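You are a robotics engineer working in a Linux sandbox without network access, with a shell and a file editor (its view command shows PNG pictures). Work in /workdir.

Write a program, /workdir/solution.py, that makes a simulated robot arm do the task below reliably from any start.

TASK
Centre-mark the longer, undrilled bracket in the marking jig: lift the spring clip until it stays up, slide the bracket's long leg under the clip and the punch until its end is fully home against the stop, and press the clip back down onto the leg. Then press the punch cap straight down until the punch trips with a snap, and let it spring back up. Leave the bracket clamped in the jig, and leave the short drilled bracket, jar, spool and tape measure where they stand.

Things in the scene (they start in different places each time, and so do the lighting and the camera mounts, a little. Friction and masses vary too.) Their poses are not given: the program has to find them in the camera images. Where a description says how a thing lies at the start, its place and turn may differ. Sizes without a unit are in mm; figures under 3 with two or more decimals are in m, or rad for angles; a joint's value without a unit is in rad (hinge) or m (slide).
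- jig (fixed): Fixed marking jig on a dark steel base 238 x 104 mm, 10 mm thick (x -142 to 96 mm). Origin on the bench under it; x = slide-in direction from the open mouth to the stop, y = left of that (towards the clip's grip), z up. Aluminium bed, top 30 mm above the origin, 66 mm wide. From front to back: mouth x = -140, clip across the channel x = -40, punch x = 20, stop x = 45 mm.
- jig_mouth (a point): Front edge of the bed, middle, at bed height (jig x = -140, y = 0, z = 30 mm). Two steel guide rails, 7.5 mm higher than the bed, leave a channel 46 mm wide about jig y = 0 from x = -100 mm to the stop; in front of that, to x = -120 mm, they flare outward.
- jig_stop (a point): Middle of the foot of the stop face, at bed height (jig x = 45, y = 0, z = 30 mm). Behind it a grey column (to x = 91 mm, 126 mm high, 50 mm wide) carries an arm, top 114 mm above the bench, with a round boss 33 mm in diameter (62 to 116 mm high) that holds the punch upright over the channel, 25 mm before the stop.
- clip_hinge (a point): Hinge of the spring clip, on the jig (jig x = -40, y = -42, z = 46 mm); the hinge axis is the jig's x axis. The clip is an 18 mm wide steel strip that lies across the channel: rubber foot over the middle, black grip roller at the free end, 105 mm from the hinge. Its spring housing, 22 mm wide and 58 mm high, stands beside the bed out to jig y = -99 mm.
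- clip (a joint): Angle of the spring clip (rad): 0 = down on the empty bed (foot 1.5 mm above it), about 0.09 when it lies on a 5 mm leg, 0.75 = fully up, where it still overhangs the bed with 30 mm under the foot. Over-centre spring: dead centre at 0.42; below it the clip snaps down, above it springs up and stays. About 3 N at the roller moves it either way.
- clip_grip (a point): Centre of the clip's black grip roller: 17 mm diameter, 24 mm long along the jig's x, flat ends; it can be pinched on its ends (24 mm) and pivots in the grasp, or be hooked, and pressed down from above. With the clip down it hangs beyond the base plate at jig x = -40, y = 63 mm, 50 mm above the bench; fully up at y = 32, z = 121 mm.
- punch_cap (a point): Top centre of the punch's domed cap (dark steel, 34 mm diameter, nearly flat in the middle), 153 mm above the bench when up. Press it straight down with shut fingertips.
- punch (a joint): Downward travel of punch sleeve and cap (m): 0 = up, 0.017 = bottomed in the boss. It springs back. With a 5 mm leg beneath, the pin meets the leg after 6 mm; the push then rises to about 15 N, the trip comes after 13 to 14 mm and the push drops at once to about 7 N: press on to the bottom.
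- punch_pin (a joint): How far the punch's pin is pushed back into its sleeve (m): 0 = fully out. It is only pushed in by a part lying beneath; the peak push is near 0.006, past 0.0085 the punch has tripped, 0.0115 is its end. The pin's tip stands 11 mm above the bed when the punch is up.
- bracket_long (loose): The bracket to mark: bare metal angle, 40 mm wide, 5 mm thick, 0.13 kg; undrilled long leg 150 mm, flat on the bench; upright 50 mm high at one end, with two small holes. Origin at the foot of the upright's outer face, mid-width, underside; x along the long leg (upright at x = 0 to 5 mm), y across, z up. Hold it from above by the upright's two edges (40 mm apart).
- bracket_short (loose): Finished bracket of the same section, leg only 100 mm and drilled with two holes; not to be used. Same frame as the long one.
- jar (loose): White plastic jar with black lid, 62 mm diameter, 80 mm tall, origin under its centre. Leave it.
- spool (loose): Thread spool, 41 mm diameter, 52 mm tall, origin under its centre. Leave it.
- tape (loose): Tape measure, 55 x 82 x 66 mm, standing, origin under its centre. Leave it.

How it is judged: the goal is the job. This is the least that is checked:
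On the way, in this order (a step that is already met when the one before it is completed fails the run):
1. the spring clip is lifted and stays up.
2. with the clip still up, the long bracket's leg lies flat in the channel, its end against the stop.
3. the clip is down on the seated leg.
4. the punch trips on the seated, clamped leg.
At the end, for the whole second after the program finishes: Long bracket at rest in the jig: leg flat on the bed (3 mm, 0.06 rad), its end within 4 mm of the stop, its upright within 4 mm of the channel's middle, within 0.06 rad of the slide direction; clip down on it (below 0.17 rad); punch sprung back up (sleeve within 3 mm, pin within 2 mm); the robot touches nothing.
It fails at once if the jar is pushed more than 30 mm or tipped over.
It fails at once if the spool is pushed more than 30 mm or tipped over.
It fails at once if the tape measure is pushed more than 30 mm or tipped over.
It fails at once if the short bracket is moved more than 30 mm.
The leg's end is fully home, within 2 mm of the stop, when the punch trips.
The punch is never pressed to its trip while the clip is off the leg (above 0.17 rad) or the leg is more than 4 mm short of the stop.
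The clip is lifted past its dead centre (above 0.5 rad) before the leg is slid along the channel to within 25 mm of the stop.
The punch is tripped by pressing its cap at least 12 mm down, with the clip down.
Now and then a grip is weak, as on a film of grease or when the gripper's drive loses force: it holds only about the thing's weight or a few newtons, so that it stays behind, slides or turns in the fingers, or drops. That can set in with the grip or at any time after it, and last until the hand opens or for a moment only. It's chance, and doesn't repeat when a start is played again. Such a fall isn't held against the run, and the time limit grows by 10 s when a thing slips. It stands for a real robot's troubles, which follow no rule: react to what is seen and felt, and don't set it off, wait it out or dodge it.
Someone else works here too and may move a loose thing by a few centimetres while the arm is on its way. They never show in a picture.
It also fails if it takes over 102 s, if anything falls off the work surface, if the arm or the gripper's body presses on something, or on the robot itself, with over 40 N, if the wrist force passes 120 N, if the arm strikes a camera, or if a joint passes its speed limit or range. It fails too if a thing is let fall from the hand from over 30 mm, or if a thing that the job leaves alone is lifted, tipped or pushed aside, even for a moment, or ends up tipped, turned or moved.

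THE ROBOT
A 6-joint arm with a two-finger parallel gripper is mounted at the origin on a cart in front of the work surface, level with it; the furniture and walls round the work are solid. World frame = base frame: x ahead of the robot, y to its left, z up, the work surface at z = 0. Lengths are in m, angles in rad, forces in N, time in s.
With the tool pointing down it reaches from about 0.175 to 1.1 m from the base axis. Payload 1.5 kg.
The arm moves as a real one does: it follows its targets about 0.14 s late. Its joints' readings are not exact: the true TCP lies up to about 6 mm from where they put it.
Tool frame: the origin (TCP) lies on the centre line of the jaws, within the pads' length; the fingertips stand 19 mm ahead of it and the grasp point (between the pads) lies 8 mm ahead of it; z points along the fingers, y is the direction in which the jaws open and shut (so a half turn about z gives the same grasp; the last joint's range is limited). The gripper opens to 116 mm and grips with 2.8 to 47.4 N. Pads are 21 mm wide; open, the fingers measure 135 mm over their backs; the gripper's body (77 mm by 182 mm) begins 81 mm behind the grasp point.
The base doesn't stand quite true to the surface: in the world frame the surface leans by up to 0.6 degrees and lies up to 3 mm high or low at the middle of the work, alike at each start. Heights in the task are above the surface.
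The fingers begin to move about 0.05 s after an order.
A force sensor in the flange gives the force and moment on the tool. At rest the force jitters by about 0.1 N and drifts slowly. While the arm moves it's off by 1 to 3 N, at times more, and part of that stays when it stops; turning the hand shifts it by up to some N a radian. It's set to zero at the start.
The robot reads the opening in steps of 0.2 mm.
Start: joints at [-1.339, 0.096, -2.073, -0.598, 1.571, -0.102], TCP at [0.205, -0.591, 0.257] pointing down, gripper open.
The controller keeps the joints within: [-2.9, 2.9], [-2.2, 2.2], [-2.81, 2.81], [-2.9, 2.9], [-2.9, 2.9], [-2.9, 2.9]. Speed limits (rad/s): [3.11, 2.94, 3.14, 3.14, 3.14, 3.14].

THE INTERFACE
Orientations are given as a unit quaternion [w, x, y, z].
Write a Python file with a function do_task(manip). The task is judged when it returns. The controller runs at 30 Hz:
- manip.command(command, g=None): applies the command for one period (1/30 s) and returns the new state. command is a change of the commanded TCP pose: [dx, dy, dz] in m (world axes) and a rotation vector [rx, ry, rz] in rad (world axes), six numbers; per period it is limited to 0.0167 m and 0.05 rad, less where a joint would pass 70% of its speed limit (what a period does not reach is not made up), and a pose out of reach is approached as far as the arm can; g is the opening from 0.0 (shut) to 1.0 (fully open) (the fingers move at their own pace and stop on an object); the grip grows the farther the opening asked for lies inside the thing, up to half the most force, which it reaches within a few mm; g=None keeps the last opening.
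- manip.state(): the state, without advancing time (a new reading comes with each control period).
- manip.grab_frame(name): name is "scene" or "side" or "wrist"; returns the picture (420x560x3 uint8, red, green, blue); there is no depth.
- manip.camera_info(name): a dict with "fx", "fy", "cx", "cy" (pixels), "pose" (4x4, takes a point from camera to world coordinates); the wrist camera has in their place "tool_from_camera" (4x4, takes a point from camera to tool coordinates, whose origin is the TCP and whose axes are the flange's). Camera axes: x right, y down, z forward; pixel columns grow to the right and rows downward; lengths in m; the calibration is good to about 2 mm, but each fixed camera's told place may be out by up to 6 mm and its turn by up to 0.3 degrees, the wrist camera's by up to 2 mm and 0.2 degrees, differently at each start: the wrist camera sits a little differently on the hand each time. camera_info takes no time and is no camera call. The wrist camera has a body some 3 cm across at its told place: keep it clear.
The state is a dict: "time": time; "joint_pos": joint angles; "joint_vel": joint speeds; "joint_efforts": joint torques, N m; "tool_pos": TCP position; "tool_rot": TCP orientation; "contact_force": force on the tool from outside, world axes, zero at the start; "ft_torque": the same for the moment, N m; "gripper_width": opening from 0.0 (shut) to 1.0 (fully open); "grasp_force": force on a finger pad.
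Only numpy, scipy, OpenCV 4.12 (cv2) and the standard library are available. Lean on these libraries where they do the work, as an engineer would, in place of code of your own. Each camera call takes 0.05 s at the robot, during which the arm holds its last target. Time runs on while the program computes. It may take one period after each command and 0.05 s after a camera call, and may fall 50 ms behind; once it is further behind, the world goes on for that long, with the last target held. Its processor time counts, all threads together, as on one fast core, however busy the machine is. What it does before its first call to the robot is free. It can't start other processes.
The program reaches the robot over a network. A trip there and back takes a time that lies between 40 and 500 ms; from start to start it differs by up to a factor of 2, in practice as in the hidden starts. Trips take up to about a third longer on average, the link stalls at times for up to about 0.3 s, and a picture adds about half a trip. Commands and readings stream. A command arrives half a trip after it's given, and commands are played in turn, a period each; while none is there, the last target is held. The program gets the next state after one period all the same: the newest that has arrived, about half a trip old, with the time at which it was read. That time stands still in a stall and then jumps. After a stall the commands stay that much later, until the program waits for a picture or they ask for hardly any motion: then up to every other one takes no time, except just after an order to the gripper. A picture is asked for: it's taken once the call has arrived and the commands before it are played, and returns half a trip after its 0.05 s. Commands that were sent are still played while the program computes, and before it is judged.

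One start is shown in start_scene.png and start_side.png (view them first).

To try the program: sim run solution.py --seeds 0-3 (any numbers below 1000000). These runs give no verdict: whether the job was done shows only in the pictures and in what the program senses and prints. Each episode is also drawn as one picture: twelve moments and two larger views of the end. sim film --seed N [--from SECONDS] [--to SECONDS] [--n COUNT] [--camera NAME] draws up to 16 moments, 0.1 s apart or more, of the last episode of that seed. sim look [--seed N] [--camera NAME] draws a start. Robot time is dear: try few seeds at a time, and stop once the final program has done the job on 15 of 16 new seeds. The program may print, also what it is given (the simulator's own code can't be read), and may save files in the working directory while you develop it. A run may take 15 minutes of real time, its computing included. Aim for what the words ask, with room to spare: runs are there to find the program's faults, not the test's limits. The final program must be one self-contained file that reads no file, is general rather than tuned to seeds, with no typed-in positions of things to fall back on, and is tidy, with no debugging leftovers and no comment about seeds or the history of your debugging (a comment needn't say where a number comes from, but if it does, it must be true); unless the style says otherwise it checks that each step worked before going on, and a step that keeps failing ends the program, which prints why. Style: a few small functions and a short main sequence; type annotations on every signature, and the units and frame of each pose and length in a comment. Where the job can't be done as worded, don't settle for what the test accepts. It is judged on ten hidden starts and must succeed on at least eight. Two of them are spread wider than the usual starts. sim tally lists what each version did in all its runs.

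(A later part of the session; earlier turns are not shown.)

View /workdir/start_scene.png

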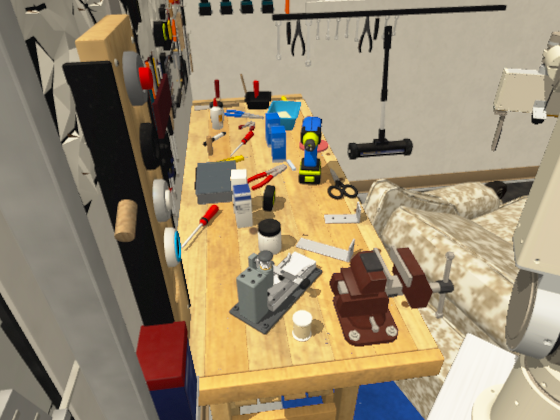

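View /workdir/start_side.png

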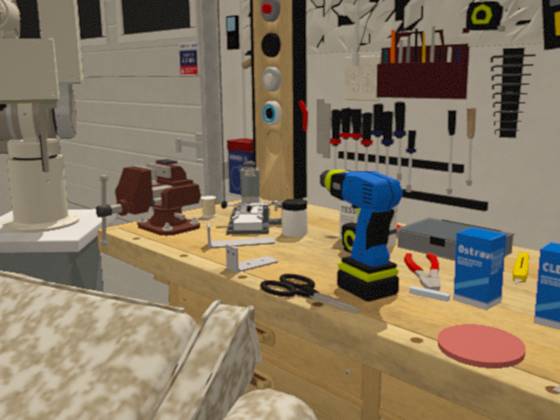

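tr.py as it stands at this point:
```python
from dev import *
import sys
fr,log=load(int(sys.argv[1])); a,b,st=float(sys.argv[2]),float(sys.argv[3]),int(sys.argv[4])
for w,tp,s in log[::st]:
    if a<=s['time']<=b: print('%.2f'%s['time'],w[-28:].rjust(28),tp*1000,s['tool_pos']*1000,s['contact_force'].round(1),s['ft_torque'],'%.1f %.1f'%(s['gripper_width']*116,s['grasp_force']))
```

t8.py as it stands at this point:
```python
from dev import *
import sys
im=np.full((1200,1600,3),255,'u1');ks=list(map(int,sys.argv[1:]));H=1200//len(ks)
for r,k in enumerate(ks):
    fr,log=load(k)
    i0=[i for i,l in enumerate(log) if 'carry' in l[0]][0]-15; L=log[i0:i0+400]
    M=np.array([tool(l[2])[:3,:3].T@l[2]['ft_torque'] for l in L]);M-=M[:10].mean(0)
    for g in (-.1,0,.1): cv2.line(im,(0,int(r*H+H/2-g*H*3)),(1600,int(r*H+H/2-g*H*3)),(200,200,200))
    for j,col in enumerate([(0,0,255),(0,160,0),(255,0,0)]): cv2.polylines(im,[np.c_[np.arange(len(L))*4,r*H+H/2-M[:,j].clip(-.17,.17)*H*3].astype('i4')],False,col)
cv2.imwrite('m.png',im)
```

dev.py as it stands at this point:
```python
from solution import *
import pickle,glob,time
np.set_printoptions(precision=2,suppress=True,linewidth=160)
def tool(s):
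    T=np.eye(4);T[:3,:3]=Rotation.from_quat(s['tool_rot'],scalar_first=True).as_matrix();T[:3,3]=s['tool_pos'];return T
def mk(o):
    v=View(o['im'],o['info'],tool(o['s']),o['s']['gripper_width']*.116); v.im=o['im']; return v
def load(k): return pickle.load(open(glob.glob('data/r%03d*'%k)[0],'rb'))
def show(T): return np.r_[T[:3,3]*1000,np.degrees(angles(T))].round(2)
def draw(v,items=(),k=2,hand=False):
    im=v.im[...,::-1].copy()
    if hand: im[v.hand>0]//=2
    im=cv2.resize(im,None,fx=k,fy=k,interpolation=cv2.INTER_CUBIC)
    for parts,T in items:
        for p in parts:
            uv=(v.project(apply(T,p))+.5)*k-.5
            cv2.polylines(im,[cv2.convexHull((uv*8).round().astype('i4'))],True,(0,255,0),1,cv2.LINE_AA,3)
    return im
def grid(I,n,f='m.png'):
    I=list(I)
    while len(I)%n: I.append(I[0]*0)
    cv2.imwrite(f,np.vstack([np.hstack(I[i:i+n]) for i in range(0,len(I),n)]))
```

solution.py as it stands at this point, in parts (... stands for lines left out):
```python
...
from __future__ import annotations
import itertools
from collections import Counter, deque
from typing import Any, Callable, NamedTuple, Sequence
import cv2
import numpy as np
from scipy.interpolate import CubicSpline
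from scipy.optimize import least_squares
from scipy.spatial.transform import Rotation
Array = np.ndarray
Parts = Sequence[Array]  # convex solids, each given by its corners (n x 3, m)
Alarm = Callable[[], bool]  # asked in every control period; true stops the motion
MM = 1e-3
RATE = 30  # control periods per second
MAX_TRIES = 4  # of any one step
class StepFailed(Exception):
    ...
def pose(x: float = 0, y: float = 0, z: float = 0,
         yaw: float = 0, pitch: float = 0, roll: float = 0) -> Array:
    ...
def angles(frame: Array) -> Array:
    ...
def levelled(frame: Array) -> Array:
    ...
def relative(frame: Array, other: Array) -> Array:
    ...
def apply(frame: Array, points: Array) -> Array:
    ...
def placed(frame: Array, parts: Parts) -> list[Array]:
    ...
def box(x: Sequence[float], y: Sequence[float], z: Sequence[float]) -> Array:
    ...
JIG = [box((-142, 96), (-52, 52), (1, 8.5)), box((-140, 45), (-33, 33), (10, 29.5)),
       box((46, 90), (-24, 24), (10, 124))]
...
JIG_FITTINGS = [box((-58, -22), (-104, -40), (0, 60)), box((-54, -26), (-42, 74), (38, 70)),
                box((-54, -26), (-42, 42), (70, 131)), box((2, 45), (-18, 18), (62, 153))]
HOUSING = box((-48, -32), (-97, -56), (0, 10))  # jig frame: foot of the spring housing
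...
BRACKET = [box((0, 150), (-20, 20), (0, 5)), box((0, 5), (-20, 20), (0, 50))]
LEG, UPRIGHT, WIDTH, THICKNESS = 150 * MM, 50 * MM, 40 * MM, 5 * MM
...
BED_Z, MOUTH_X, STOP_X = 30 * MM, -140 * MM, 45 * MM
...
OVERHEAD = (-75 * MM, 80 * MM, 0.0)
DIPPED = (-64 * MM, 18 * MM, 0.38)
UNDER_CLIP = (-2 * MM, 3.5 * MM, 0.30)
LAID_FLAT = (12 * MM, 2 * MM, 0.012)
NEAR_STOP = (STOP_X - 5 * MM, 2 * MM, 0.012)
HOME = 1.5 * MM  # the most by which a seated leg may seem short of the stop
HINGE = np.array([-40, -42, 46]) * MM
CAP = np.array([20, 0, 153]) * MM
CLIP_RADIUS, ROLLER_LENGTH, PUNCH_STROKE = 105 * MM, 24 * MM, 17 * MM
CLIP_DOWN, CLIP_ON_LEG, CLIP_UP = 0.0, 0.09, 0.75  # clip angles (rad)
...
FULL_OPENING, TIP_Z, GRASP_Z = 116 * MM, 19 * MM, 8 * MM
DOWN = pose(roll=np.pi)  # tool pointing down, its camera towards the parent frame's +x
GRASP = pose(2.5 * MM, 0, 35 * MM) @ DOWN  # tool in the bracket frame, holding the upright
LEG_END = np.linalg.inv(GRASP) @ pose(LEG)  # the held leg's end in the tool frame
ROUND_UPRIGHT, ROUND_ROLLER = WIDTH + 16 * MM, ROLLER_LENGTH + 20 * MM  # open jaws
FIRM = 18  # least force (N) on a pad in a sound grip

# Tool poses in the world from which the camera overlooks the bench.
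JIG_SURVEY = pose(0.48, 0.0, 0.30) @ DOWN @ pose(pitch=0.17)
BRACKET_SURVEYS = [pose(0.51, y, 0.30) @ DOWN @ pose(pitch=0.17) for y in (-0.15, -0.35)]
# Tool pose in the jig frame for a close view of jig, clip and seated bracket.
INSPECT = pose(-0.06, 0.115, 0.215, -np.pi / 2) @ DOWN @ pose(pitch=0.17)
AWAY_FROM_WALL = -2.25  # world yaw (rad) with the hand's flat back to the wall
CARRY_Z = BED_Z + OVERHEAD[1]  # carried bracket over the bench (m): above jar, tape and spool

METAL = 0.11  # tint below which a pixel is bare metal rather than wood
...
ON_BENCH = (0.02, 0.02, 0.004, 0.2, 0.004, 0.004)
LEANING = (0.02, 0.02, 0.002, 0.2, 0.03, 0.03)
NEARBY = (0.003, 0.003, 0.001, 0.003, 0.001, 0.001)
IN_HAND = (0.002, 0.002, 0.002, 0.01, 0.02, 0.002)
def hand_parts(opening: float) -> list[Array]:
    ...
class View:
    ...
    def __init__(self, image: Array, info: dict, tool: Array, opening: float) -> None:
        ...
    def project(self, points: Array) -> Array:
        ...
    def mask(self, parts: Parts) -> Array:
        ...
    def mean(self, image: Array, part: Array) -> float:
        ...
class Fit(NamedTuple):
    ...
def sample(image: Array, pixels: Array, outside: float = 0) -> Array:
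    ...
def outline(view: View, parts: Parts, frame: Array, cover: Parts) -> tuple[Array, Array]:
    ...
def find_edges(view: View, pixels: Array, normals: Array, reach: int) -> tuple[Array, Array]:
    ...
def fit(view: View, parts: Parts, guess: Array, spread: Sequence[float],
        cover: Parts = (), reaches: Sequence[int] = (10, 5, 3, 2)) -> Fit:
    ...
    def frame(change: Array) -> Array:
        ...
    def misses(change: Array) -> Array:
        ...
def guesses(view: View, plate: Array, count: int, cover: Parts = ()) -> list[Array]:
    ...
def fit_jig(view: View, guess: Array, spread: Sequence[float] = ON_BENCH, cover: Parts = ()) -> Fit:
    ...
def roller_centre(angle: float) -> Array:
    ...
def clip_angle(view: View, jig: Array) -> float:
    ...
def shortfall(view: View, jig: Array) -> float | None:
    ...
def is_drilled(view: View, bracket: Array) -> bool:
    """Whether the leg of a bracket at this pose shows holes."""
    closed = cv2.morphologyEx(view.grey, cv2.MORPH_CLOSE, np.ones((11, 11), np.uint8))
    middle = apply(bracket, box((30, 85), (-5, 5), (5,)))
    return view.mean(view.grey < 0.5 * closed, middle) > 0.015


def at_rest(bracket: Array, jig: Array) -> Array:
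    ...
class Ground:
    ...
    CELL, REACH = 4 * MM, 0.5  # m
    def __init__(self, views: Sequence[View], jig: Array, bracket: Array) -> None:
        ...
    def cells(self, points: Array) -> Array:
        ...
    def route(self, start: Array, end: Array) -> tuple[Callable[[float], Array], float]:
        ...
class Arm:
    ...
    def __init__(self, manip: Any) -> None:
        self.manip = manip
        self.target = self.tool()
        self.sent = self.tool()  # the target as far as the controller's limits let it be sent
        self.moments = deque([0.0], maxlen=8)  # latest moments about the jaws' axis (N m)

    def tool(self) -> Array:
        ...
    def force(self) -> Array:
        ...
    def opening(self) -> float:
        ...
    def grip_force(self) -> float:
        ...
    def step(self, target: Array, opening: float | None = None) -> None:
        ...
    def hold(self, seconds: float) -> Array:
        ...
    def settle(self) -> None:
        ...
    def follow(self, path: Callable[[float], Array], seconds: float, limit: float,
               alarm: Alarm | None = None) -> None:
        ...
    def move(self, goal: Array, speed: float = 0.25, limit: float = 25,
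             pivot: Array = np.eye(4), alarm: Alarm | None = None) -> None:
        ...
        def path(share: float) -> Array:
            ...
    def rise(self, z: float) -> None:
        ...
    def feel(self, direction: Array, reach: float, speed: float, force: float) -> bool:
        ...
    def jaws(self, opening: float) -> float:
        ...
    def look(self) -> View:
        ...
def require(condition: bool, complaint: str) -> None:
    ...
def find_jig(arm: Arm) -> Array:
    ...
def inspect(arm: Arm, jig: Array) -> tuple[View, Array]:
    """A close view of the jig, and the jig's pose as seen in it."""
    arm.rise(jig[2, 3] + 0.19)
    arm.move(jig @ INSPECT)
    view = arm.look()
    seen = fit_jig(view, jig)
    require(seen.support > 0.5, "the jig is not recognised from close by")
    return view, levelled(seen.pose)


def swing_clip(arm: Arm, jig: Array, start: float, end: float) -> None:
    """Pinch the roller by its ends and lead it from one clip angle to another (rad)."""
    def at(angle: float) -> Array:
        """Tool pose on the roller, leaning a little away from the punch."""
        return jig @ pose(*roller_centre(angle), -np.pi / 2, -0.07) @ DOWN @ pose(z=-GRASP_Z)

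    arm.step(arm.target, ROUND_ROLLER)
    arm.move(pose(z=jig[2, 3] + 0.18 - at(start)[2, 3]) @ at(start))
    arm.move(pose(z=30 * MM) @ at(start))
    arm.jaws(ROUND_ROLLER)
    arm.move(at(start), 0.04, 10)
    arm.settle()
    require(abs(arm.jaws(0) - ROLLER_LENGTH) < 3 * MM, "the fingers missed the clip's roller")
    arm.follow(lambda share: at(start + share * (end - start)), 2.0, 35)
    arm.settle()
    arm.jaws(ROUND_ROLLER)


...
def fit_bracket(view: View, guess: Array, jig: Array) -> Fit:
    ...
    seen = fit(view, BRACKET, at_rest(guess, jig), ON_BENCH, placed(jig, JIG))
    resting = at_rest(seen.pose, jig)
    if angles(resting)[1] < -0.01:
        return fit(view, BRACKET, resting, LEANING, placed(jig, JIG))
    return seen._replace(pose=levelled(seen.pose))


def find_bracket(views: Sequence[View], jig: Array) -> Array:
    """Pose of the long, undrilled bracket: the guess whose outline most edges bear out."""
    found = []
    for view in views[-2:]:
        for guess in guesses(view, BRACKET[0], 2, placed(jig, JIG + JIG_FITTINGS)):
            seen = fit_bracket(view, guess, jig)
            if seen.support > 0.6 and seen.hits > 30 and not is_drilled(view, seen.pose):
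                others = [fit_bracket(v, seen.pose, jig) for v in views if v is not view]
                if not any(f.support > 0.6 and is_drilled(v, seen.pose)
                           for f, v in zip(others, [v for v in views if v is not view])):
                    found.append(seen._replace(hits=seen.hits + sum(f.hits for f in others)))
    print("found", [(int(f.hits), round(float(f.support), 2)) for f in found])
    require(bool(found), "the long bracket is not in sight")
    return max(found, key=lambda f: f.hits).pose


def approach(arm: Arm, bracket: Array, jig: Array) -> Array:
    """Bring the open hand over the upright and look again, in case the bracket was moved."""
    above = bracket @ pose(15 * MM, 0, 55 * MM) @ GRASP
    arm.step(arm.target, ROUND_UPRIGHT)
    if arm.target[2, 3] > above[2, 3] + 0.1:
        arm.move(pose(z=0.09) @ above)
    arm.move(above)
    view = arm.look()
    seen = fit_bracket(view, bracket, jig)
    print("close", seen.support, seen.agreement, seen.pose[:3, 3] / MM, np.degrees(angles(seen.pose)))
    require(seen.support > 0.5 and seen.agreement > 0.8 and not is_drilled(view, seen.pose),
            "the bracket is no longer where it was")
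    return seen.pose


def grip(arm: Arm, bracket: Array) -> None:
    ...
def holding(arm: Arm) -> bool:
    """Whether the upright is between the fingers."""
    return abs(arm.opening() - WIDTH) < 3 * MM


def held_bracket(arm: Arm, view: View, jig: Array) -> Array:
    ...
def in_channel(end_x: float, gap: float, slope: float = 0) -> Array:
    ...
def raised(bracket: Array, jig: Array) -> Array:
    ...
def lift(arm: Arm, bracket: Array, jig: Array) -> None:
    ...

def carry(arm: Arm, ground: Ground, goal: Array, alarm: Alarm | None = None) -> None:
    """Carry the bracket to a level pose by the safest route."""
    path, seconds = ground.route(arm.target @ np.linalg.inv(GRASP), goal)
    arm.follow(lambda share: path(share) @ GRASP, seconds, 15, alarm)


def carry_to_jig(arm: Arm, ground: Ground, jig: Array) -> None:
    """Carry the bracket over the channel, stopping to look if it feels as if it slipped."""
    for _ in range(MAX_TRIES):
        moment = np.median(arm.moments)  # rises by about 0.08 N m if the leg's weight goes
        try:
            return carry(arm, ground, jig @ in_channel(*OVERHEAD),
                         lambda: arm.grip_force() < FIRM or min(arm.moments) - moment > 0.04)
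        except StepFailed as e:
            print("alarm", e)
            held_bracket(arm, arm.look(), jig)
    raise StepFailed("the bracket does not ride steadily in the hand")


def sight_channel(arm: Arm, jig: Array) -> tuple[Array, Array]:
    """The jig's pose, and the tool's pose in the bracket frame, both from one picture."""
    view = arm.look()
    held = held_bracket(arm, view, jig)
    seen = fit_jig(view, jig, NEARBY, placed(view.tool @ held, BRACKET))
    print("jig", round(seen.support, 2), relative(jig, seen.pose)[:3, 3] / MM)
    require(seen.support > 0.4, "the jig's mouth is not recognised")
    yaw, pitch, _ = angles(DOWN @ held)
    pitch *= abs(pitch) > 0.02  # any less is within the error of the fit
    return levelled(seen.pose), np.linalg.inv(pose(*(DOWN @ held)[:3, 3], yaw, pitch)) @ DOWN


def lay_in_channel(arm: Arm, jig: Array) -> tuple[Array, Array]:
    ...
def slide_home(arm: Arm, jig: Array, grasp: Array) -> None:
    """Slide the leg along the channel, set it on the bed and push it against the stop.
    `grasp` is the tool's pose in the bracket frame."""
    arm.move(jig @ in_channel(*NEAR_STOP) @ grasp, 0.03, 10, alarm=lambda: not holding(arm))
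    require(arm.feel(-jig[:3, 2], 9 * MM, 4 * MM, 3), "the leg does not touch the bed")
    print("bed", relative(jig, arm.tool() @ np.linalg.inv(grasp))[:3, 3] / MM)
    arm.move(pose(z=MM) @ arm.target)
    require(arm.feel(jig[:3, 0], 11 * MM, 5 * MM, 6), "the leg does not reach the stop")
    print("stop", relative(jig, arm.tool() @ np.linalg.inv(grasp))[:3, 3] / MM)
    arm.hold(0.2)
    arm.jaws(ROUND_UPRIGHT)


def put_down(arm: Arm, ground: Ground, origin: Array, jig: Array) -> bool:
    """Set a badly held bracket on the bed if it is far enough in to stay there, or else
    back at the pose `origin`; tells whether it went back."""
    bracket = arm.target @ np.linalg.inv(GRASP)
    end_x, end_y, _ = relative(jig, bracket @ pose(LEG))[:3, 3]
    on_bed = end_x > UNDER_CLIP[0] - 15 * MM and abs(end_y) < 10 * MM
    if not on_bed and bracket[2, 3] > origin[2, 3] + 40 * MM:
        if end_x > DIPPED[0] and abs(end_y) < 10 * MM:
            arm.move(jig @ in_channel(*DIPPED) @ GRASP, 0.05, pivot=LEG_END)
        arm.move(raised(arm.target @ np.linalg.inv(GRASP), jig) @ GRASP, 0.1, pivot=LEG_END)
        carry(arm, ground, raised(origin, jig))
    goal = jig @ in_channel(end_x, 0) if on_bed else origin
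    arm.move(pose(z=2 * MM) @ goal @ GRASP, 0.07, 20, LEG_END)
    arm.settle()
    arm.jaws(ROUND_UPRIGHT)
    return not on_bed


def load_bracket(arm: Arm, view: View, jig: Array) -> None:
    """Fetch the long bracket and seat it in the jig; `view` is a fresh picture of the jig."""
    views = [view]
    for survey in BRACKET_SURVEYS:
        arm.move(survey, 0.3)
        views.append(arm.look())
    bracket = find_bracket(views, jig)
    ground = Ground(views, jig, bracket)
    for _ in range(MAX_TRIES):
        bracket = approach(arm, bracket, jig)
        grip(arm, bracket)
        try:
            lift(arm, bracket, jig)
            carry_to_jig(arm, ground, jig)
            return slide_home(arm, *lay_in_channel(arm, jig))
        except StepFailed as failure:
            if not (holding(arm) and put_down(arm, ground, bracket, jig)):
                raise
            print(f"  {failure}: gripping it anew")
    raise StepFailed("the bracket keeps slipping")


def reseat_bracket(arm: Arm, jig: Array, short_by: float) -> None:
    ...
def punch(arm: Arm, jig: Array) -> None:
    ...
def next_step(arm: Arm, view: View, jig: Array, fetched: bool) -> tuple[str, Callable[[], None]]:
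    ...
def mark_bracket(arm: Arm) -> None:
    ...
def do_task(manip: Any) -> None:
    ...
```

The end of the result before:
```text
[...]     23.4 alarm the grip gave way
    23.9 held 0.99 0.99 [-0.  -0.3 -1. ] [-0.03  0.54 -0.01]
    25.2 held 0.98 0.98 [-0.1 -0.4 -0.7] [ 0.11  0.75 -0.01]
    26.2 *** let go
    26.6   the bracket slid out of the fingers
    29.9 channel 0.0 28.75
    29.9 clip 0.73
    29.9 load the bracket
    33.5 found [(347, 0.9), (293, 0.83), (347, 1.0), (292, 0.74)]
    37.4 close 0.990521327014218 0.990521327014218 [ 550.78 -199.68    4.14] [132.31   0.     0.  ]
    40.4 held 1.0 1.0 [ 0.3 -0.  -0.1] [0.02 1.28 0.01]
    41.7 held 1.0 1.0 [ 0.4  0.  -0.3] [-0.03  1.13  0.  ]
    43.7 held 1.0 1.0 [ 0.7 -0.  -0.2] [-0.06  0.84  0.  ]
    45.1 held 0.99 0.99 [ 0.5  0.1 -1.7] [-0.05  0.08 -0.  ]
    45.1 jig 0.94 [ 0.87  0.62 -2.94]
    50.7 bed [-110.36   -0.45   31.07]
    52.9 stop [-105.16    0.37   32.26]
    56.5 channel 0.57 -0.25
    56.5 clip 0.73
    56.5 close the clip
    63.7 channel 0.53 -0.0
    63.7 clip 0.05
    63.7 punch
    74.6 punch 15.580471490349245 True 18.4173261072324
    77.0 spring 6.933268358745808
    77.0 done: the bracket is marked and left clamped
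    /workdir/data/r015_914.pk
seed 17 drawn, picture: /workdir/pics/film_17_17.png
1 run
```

```bash
cd /workdir; python3 tr.py 14 28.4 31 2; python3 t8.py 13 14 15; cp m.png p.png; python3 -c "
from dev import *
I=[]
for k,idx in [(13,(2,3,4,5)),(14,(10,11,12,13)),(14,(14,9,5,3)),(15,(10,11,12,14))]:
    fr,l=load(k); I+=[draw(mk(fr[i]),k=1) for i in idx]
grid(I,4)"; sim film --seed 16 --from 28.4 --to 31.4 --n 16 --camera wrist
```

View /workdir/m.png

View /workdir/p.png

View /workdir/pics/part_3_16.png

```text
28.40 _in_channel/move/follow/step [ 546.33 -167.48  123.75] [ 544.4  -183.52  131.55] [ 0.9  4.7 -2.3] [ 0.49 -0.04  0.11] 39.7 23.7
28.47 _in_channel/move/follow/step [ 546.84 -164.28  122.39] [ 544.83 -180.16  130.03] [ 0.4  5.1 -1.5] [ 0.47 -0.05  0.12] 39.7 23.7
28.53 _in_channel/move/follow/step [ 547.33 -161.25  121.1 ] [ 545.32 -176.77  128.55] [ 0.7  4.7 -1.3] [ 0.47 -0.07  0.11] 39.7 23.7
28.59 _in_channel/move/follow/step [ 547.78 -158.42  119.9 ] [ 545.73 -173.81  127.24] [ 1.2  4.6 -2.6] [ 0.48 -0.05  0.1 ] 39.7 23.7
28.66 _in_channel/move/follow/step [ 548.19 -155.86  118.81] [ 546.21 -170.45  125.76] [ 0.7  4.9 -1.9] [ 0.48 -0.05  0.11] 39.7 23.7
28.73 _in_channel/move/follow/step [ 548.55 -153.6   117.85] [ 546.75 -166.77  124.16] [ 1.3  4.5 -1.3] [ 0.46 -0.07  0.11] 39.7 23.7
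28.78 _in_channel/move/follow/step [ 548.85 -151.7   117.04] [ 547.08 -164.41  123.12] [ 1.1  4.7 -1.5] [ 0.46 -0.07  0.1 ] 39.7 23.7
28.87 _in_channel/move/follow/step [ 549.09 -150.21  116.41] [ 547.65 -160.73  121.54] [ 0.8  4.7 -2. ] [ 0.45 -0.05  0.1 ] 39.7 23.7
28.93 _in_channel/move/follow/step [ 549.26 -149.16  115.96] [ 548.05 -158.02  120.36] [ 1.1  4.5 -1.9] [ 0.46 -0.05  0.11] 39.7 23.7
28.99 _in_channel/move/follow/step [ 549.35 -148.62  115.73] [ 548.44 -155.89  119.49] [ 0.9  4.5 -0.8] [ 0.43 -0.04  0.11] 41.2 0.0
29.07 _in_channel/move/follow/step [ 549.35 -148.57  115.59] [ 548.9  -153.55  118.59] [ 0.4  4.8 -0.7] [ 0.44 -0.04  0.09] 43.4 0.0
29.12 move/follow/move/follow/step [ 549.19 -150.32  116.65] [ 549.18 -152.02  117.99] [ 0.9  5.  -0.3] [ 0.43 -0.05  0.11] 43.8 0.0
29.19 move/follow/move/follow/step [ 548.94 -153.03  118.28] [ 549.41 -150.69  117.42] [ 0.9  5.1 -0.1] [ 0.45 -0.05  0.1 ] 43.9 0.0
29.26 et/put_down/move/follow/step [ 548.87 -153.69  118.32] [ 549.59 -149.78  117.04] [ 1.4  5.2 -0.6] [ 0.44 -0.06  0.11] 39.5 0.0
29.31 et/put_down/move/follow/step [ 548.65 -154.71  116.3 ] [ 549.63 -149.43  116.85] [ 1.   5.1 -0.7] [ 0.46 -0.04  0.11] 33.9 0.0
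29.39 et/put_down/move/follow/step [ 548.27 -156.51  112.61] [ 549.62 -149.42  116.84] [ 0.6  4.7 -0.9] [ 0.44 -0.05  0.1 ] 23.4 0.0
29.45 et/put_down/move/follow/step [ 547.78 -158.77  107.62] [ 549.41 -149.36  116.64] [ 0.7  4.7 -0.9] [ 0.43 -0.05  0.1 ] 15.9 0.0
29.53 et/put_down/move/follow/step [ 547.24 -161.24  101.69] [ 549.18 -149.84  116.56] [ 0.9  5.4 -0.9] [ 0.46 -0.05  0.12] 5.1 0.0
29.59 et/put_down/move/follow/step [ 546.69 -163.65   95.24] [ 548.96 -150.65  116.11] [ 0.6  5.2 -0.6] [ 0.45 -0.05  0.11] 1.5 0.0
29.66 et/put_down/move/follow/step [ 546.16 -165.83   88.7 ] [ 548.54 -152.14  114.75] [ 0.5  6.3 -0.4] [ 0.44 -0.05  0.12] 0.5 0.0
29.72 et/put_down/move/follow/step [ 545.71 -167.65   82.51] [ 547.88 -154.07  111.98] [1.4 5.7 0.1] [ 0.43 -0.06  0.13] 0.5 0.0
29.79 et/put_down/move/follow/step [ 545.34 -169.04   77.16] [ 547.2  -156.89  106.72] [1.3 5.9 0. ] [ 0.4  -0.07  0.11] 0.5 0.0
29.87 et/put_down/move/follow/step [ 545.07 -169.98   73.11] [ 546.69 -161.75  101.37] [-3.4 -0.8 28.5] [-2.25  0.98  0.01] 0.5 13.2
29.93 move/follow/move/follow/step [ 545.21 -169.26   75.58] [ 548.04 -167.09   99.13] [-5.  -8.3 38.7] [-4.06  1.55 -0.01] 0.5 17.9
29.98 move/follow/move/follow/step [ 545.56 -167.51   81.61] [ 551.12 -170.89   97.67] [-11.    2.3  73.7] [-2.59  2.93 -0.11] 0.5 36.2
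30.07 move/follow/move/follow/step [ 545.99 -165.31   89.17] [ 556.59 -175.44   96.87] [-14.5   4.7  89.4] [-1.98  3.    0.13] 0.5 44.6
30.12 move/follow/move/follow/step [ 546.4  -163.25   96.22] [ 559.06 -177.84   96.4 ] [-17.    5.6  97.6] [-1.39  3.28  0.25] 0.5 48.9
30.19 move/follow/move/follow/step [ 546.65 -161.94  100.72] [ 560.06 -179.95   96.03] [-10.6  -0.5  81.2] [-2.18  1.83  0.2 ] 0.5 40.4
30.27       mark_bracket/jaws/step [ 546.69 -161.75  101.37] [ 559.61 -179.77   96.27] [ 3.7  1.5 48. ] [-1.34 -0.88  0.33] 0.5 24.0
30.32       mark_bracket/jaws/step [ 546.69 -161.75  101.37] [ 557.7  -179.09   96.74] [ 5.5 -5.1 26.9] [-2.45 -1.05  0.24] 0.5 12.9
30.38       mark_bracket/jaws/step [ 546.69 -161.75  101.37] [ 554.07 -176.21   97.39] [ 2.2 -4.2 17.4] [-2.11 -0.34  0.14] 0.5 8.0
30.47       mark_bracket/jaws/step [ 546.69 -161.75  101.37] [ 549.77 -169.2    99.4 ] [2.3 2.9 8.2] [-0.58 -0.31  0.15] 0.7 4.1
30.53       mark_bracket/jaws/step [ 546.69 -161.75  101.37] [ 548.22 -166.02  100.53] [-1.1  4.8  7.1] [-0.14  0.32  0.05] 5.8 3.3
30.60       mark_bracket/jaws/step [ 546.69 -161.75  101.37] [ 547.27 -164.98  100.85] [-0.9  3.7  6.9] [-0.15  0.29  0.04] 13.5 3.2
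30.66       mark_bracket/jaws/step [ 546.69 -161.75  101.37] [ 546.98 -164.89  100.88] [-0.1  3.7  5.4] [-0.08  0.21  0.04] 21.0 2.7
30.72       mark_bracket/jaws/step [ 546.69 -161.75  101.37] [ 546.78 -165.    100.81] [-0.2  4.   4.4] [-0.03  0.14  0.06] 28.6 2.4
30.80       mark_bracket/jaws/step [ 546.69 -161.75  101.37] [ 546.56 -165.13  100.71] [0.5 4.2 3.8] [0.02 0.04 0.07] 39.5 2.0
30.84       mark_bracket/jaws/step [ 546.69 -161.75  101.37] [ 546.39 -165.08  100.61] [0.2 3.7 4.4] [-0.04  0.06  0.05] 45.0 2.3
30.93       mark_bracket/jaws/step [ 546.69 -161.75  101.37] [ 546.36 -164.2   100.76] [0.7 3.9 2.4] [ 0.06 -0.17  0.1 ] 54.0 1.2
30.99 nspect/rise/move/follow/step [ 546.69 -161.75  102.11] [ 546.4  -163.56  101.01] [1.2 4.4 2. ] [ 0.13 -0.18  0.12] 55.4 1.0
picture: /workdir/pics/part_3_16.png
```

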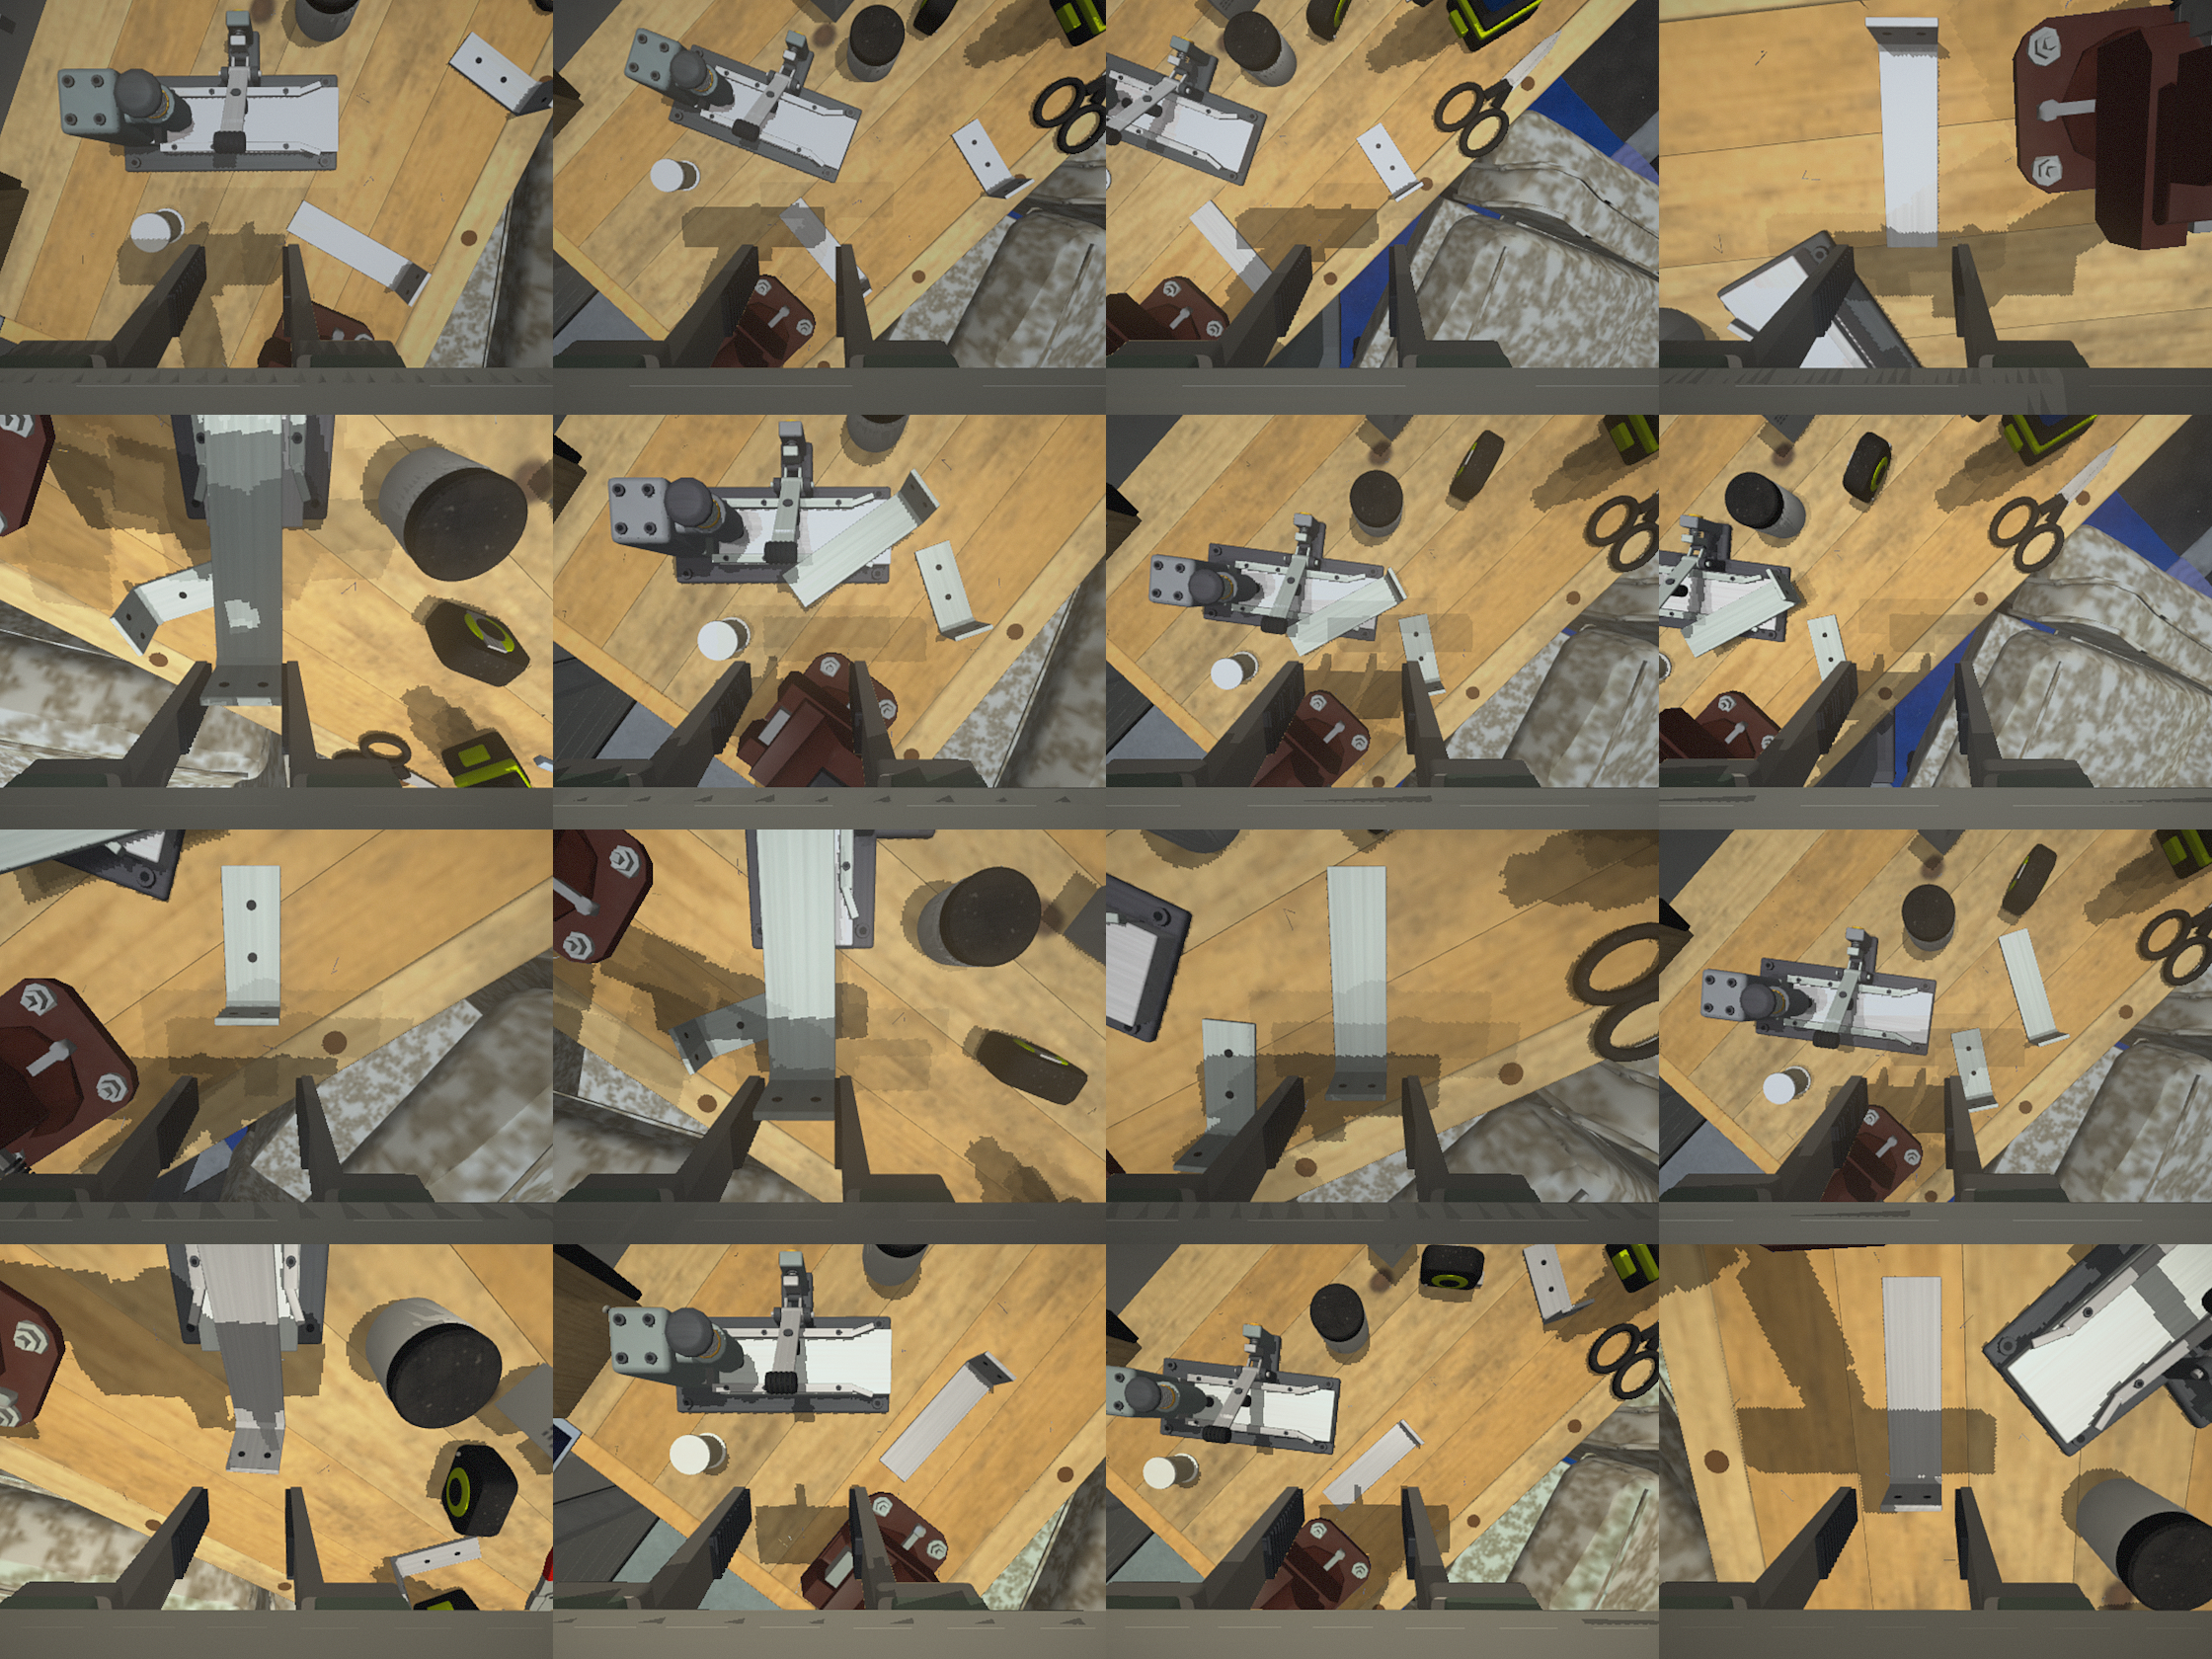

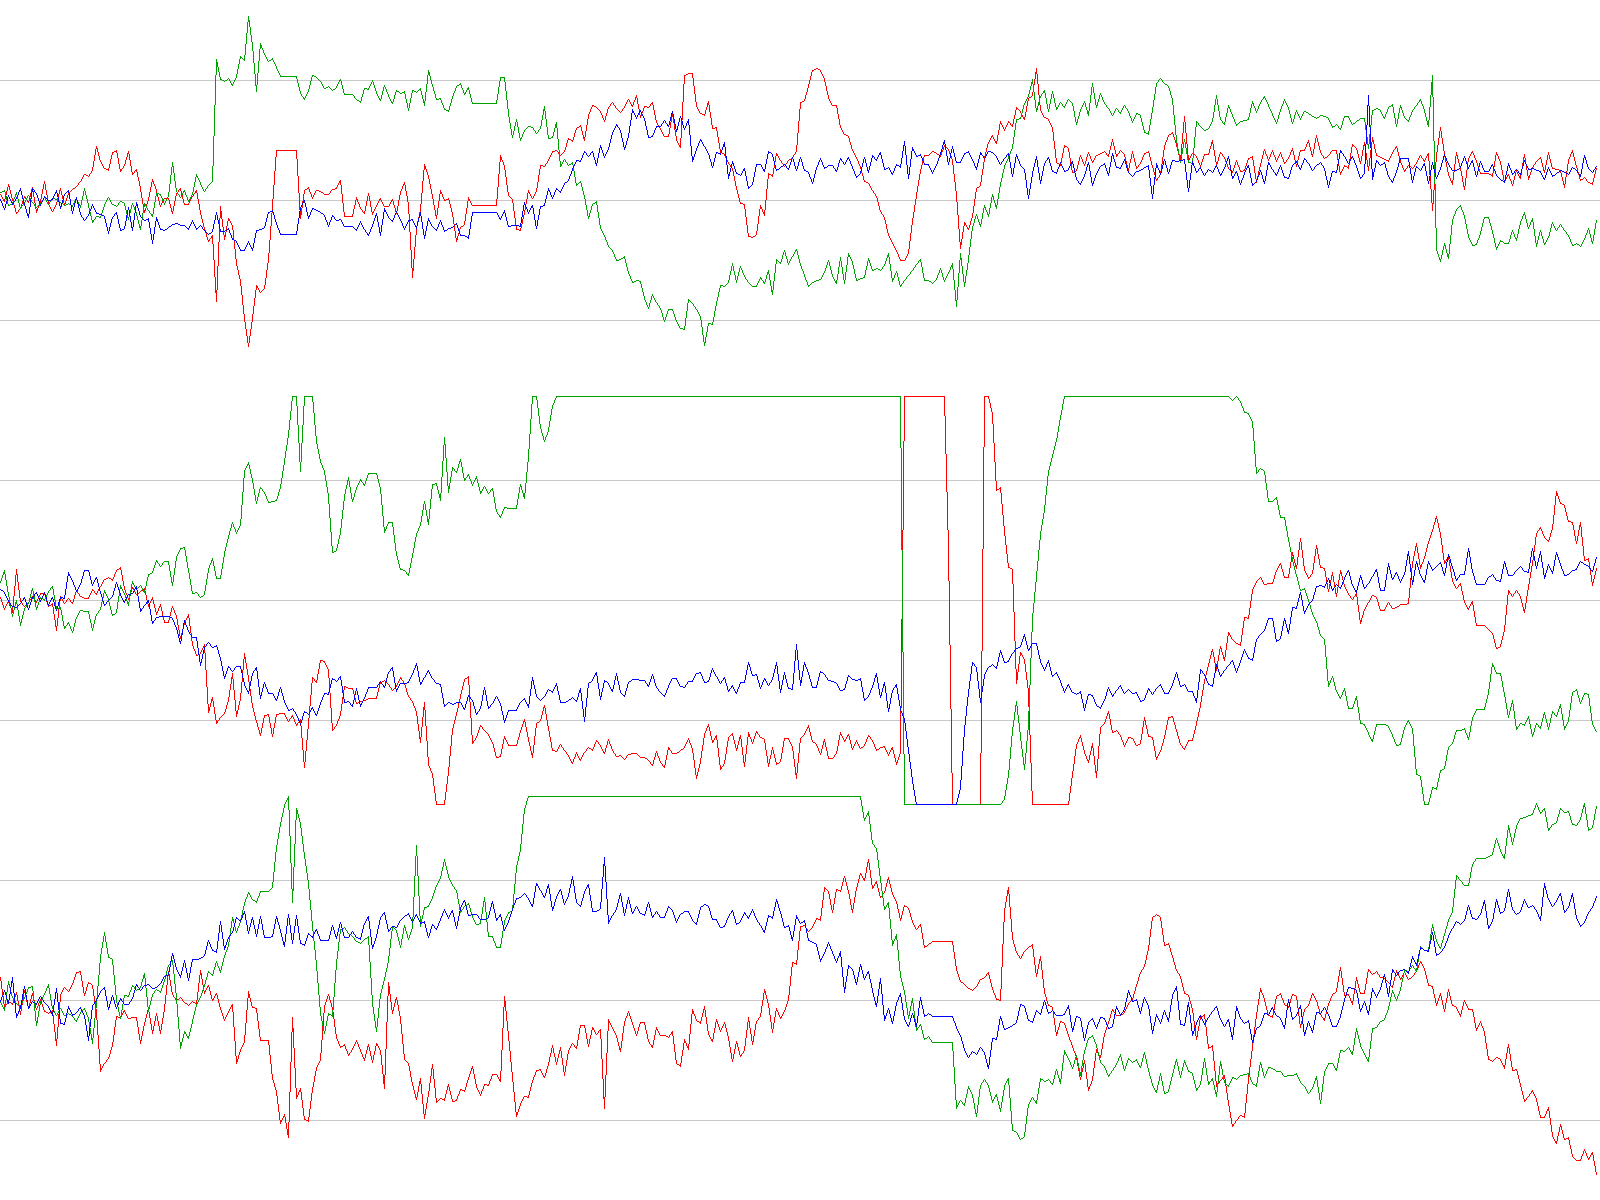

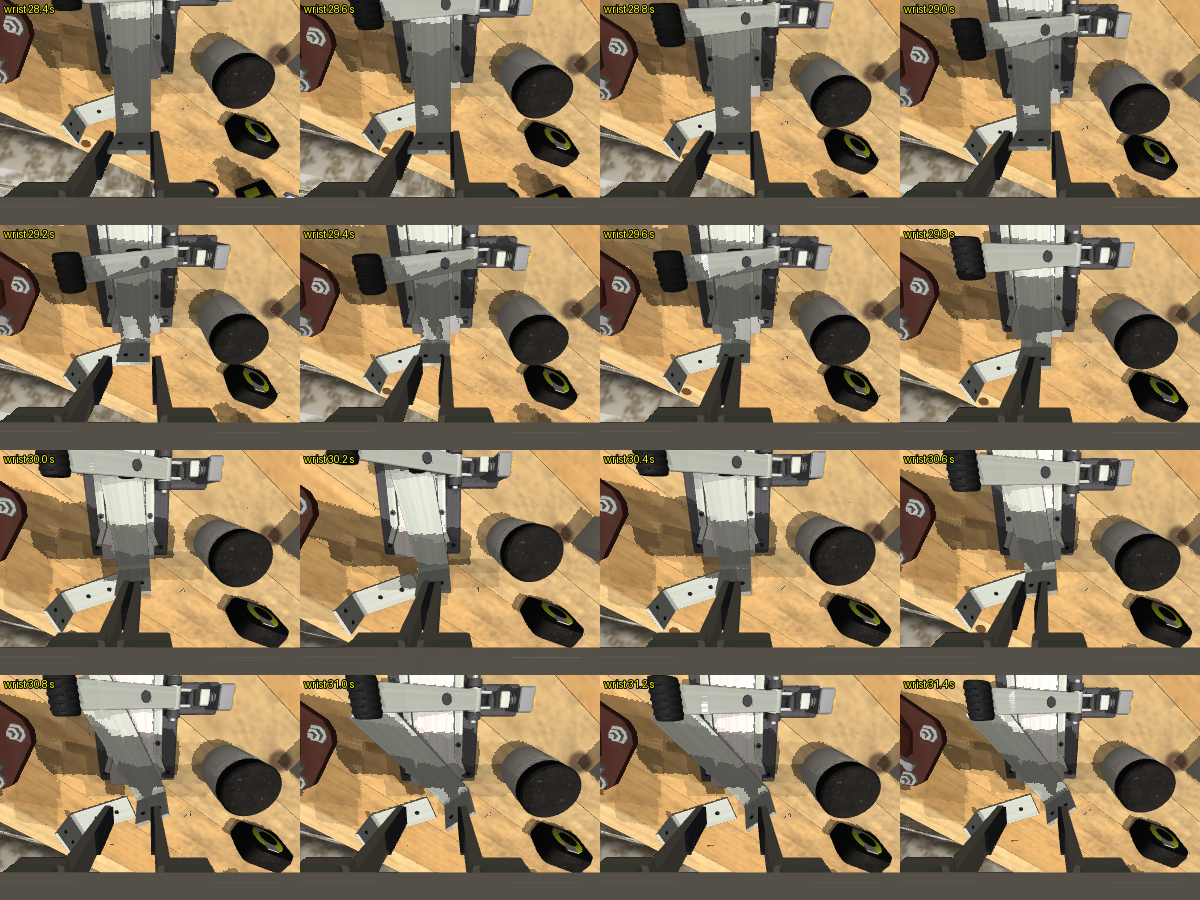

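```bash
cd /workdir; python3 - <<'E'
s=open('solution.py').read()
def rep(a,b):
    global s
    assert s.count(a)==1,a
    s=s.replace(a,b)
def between(a,b,new):
    global s
    i=s.index(a);j=s.index(b,i); s=s[:i]+new+s[j:]
rep("return abs(arm.opening() - WIDTH) < 3 * MM","return abs(arm.opening() - WIDTH) < 3 * MM and arm.grip_force() > 1")
rep("for y in (-0.15, -0.35)]","for x, y in ((0.44, -0.17), (0.54, -0.34))]")
rep("pose(0.51, y, 0.30) @ DOWN @ pose(pitch=0.17) ","pose(x, y, 0.30) @ DOWN @ pose(pitch=0.17)\n                   ")
rep("box((30, 85), (-5, 5), (5,))","box((30, 135), (-5, 5), (5,))")
rep("middle) > 0.015","middle) > 0.008")
between("def find_bracket","def approach",'''def find_bracket(views: Sequence[View], jig: Array) -> Array:
    """Pose of the long, undrilled bracket: the guess that all the views bear out best."""
    rated = []
    for view in views:
        for guess in guesses(view, BRACKET[0], 2, placed(jig, JIG + JIG_FITTINGS)):
            seen = fit_bracket(view, guess, jig)
            if seen.support < 0.6 or seen.hits < 30 or is_drilled(view, seen.pose):
                continue
            fits = [seen if v is view else fit_bracket(v, seen.pose, jig) for v in views]
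            if not any(f.support > 0.6 and is_drilled(v, f.pose) for f, v in zip(fits, views)):
                rated.append((sum(f.hits * f.agreement ** 3 for f in fits),
                              max(fits, key=lambda f: f.hits).pose))
    print("found", [(int(r), round(np.degrees(angles(p)[0]))) for r, p in rated])
    require(bool(rated), "the long bracket is not in sight")
    return max(rated, key=lambda pair: pair[0])[1]


''')
rep('''        self.moments = deque([0.0], maxlen=8)''','''        self.moments = deque([0.0] * 12, maxlen=12)''')
between("def carry_to_jig","def sight_channel",'''def feels_slip(arm: Arm) -> bool:
    """Whether the grip has weakened or the leg's moment (about 0.08 N m) has suddenly gone."""
    moments = list(arm.moments)
    return arm.grip_force() < FIRM or min(moments[-5:]) - max(moments[:4]) > 0.04


def carry_to_jig(arm: Arm, ground: Ground, jig: Array) -> None:
    """Carry the bracket over the channel, stopping to look if it feels as if it slipped."""
    for _ in range(MAX_TRIES):
        try:
            return carry(arm, ground, jig @ in_channel(*OVERHEAD), lambda: feels_slip(arm))
        except StepFailed as e:
            print("alarm", e)
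            held_bracket(arm, arm.look(), jig)
    raise StepFailed("the bracket does not ride steadily in the hand")


''')
rep("goal @ GRASP, 0.07, 20, LEG_END)","goal @ GRASP, 0.06, 20, LEG_END, lambda: not holding(arm))")
rep('''            if not (holding(arm) and put_down''','''            arm.settle()
            if not (holding(arm) and put_down''')
rep('''            arm.jaws(ROUND_UPRIGHT)


def do_task''','''            if arm.grip_force() > 1:
                arm.jaws(ROUND_UPRIGHT)


def do_task''')
rep('''    arm.rise(jig[2, 3] + 0.19)
    arm.move(jig @ INSPECT)''','''    arm.rise(jig[2, 3] + 0.19)
    arm.step(arm.target, ROUND_ROLLER)
    arm.move(jig @ INSPECT)''')
open('solution.py','w').write(s)
E
cat > t11.py <<'E'
from dev import *
import sys
for k in range(2,16):
    fr,log=load(k)
    M=np.array([tool(l[2])[:3,1]@l[2]['ft_torque'] for l in log])
    d=[(M[i-4:i+1].min()-M[i-11:i-7].max(),l[2]['time']) for i,l in enumerate(log) if 'carry' in l[0] and l[0].endswith('follow/step') and l[0].count('follow')==1 and i>12]
    print(k,np.round(max(d),3),[(round(l[2]['time'],1),round(l[2]['grasp_force'])) for l in log if 'carry' in l[0] and l[2]['grasp_force']<18][:4])
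    V=[mk(f) for f in fr]
    J=max([fit_jig(V[0],g) for g in guesses(V[0],JIG[0],1)],key=lambda f:f.support+V[0].mean(V[0].tint<METAL,apply(f.pose,HOUSING))).pose
    for i,f in enumerate(fr):
        if 'inspect' in f['who'] and i+2<len(fr) and (fr[i+1]['who'].endswith('load_bracket/look') or 'find_br' in fr[i+1]['who']):
            try: print('   ',show(find_bracket(V[i:i+3],levelled(fit_jig(V[i],J).pose))))
            except StepFailed as e: print(e)
E
OMP_NUM_THREADS=1 python3 t11.py
```

```text
2 [ 0.01 23.68] []
found [(65, 166), (110, -14), (118, 167), (273, -13), (101, 167), (203, -13)]
    [ 504.82 -254.98    8.03  -13.36    0.      0.  ]
3 [ 0.   21.86] []
found [(282, 33), (138, -147), (282, 33), (138, -147)]
    [ 617.12 -288.04    3.91   32.95    0.      0.  ]
4 [ 0.02 48.96] []
found [(305, -1), (184, 179), (305, -1), (183, 179)]
    [ 600.82 -322.45    4.79   -0.7     0.      0.  ]
5 [ 0.02 23.46] []
found []
the long bracket is not in sight
6 [ 0.02 22.67] []
found [(343, 20), (130, -160), (343, 20), (343, 20), (127, -160)]
    [ 557.81 -367.99    8.45   19.96    0.      0.  ]
7 [ 0.02 22.43] [(22.2, 15), (22.2, 11)]
found [(273, 18), (84, -162), (273, 18), (84, -162)]
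    [ 562.28 -359.57    6.58   17.93    0.      0.  ]
found [(235, 15), (82, -165), (235, 15), (79, -165)]
    [ 565.4  -362.19    6.55   15.18    0.      0.  ]
8 [ 0.01 49.97] [(20.4, 5), (20.4, 5), (20.5, 5), (20.5, 5)]
found [(189, 171), (351, -9), (95, 171), (53, -9), (348, -9), (348, -9)]
    [ 512.2  -186.13    0.18   -8.75    0.      0.  ]
found [(188, 171), (355, -9), (90, 171), (190, 171), (355, -9), (192, 171), (355, -9)]
    [ 512.89 -186.82    0.36   -8.9     0.      0.  ]
found [(186, 171), (328, -9), (91, 171), (176, 171), (328, -9), (176, 171), (331, -9)]
    [ 514.47 -187.67    0.71   -9.1     0.      0.  ]
9 [ 0.27 39.62] []
found [(274, 20), (218, -159), (274, 20), (218, -159)]
    [ 633.26 -292.92    1.05   20.41    0.      0.  ]
found [(305, 104), (302, 104), (112, -78), (302, 104), (120, -77)]
    [ 604.72 -164.65    1.72  104.24  -12.71   -0.77]
10 [ 0.04 23.68] []
found [(294, 20), (292, 20)]
    [ 632.16 -291.64    4.83   20.43    0.      0.  ]
11 [ 0.04 25.18] []
found [(317, -1), (133, 179), (317, -1), (133, 179)]
    [ 584.83 -313.24    6.51   -0.85    0.      0.  ]
12 [ 0.01 23.68] []
found [(248, 18), (47, -162), (252, 18), (88, -162)]
    [ 561.82 -360.17    5.77   17.72    0.      0.  ]
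13 [ 0.04 48.77] [(33.7, 2), (33.8, 0), (33.8, 0), (33.9, 0)]
found [(131, -141)]
    [ 505.55 -123.07    6.38 -141.19    0.      0.  ]
found [(249, 39), (165, -141), (249, 39), (164, -141), (249, 39), (160, -141)]
    [ 406.62 -201.78    4.86   39.      0.      0.  ]
found [(332, 7), (154, -173), (332, 7), (154, -173), (332, 7), (154, -173)]
    [ 502.74 -260.96    5.71    7.38    0.      0.  ]
14 [ 0.02 23.56] []
found [(296, 17), (132, -163), (296, 17), (151, -163), (301, 17), (131, -163)]
    [ 518.43 -314.38    1.33   17.46    0.      0.  ]
found []
the long bracket is not in sight
found []
the long bracket is not in sight
found []
the long bracket is not in sight
15 [ 0.06 24.2 ] []
found [(308, 11), (156, -169), (308, 11), (308, 11), (156, -169)]
    [ 563.63 -326.23    8.27   11.23    0.      0.  ]
found [(301, 132), (183, -48), (301, 132), (186, -48), (301, 132), (183, -48)]
    [ 551.33 -200.6     4.6   132.      0.      0.  ]
```

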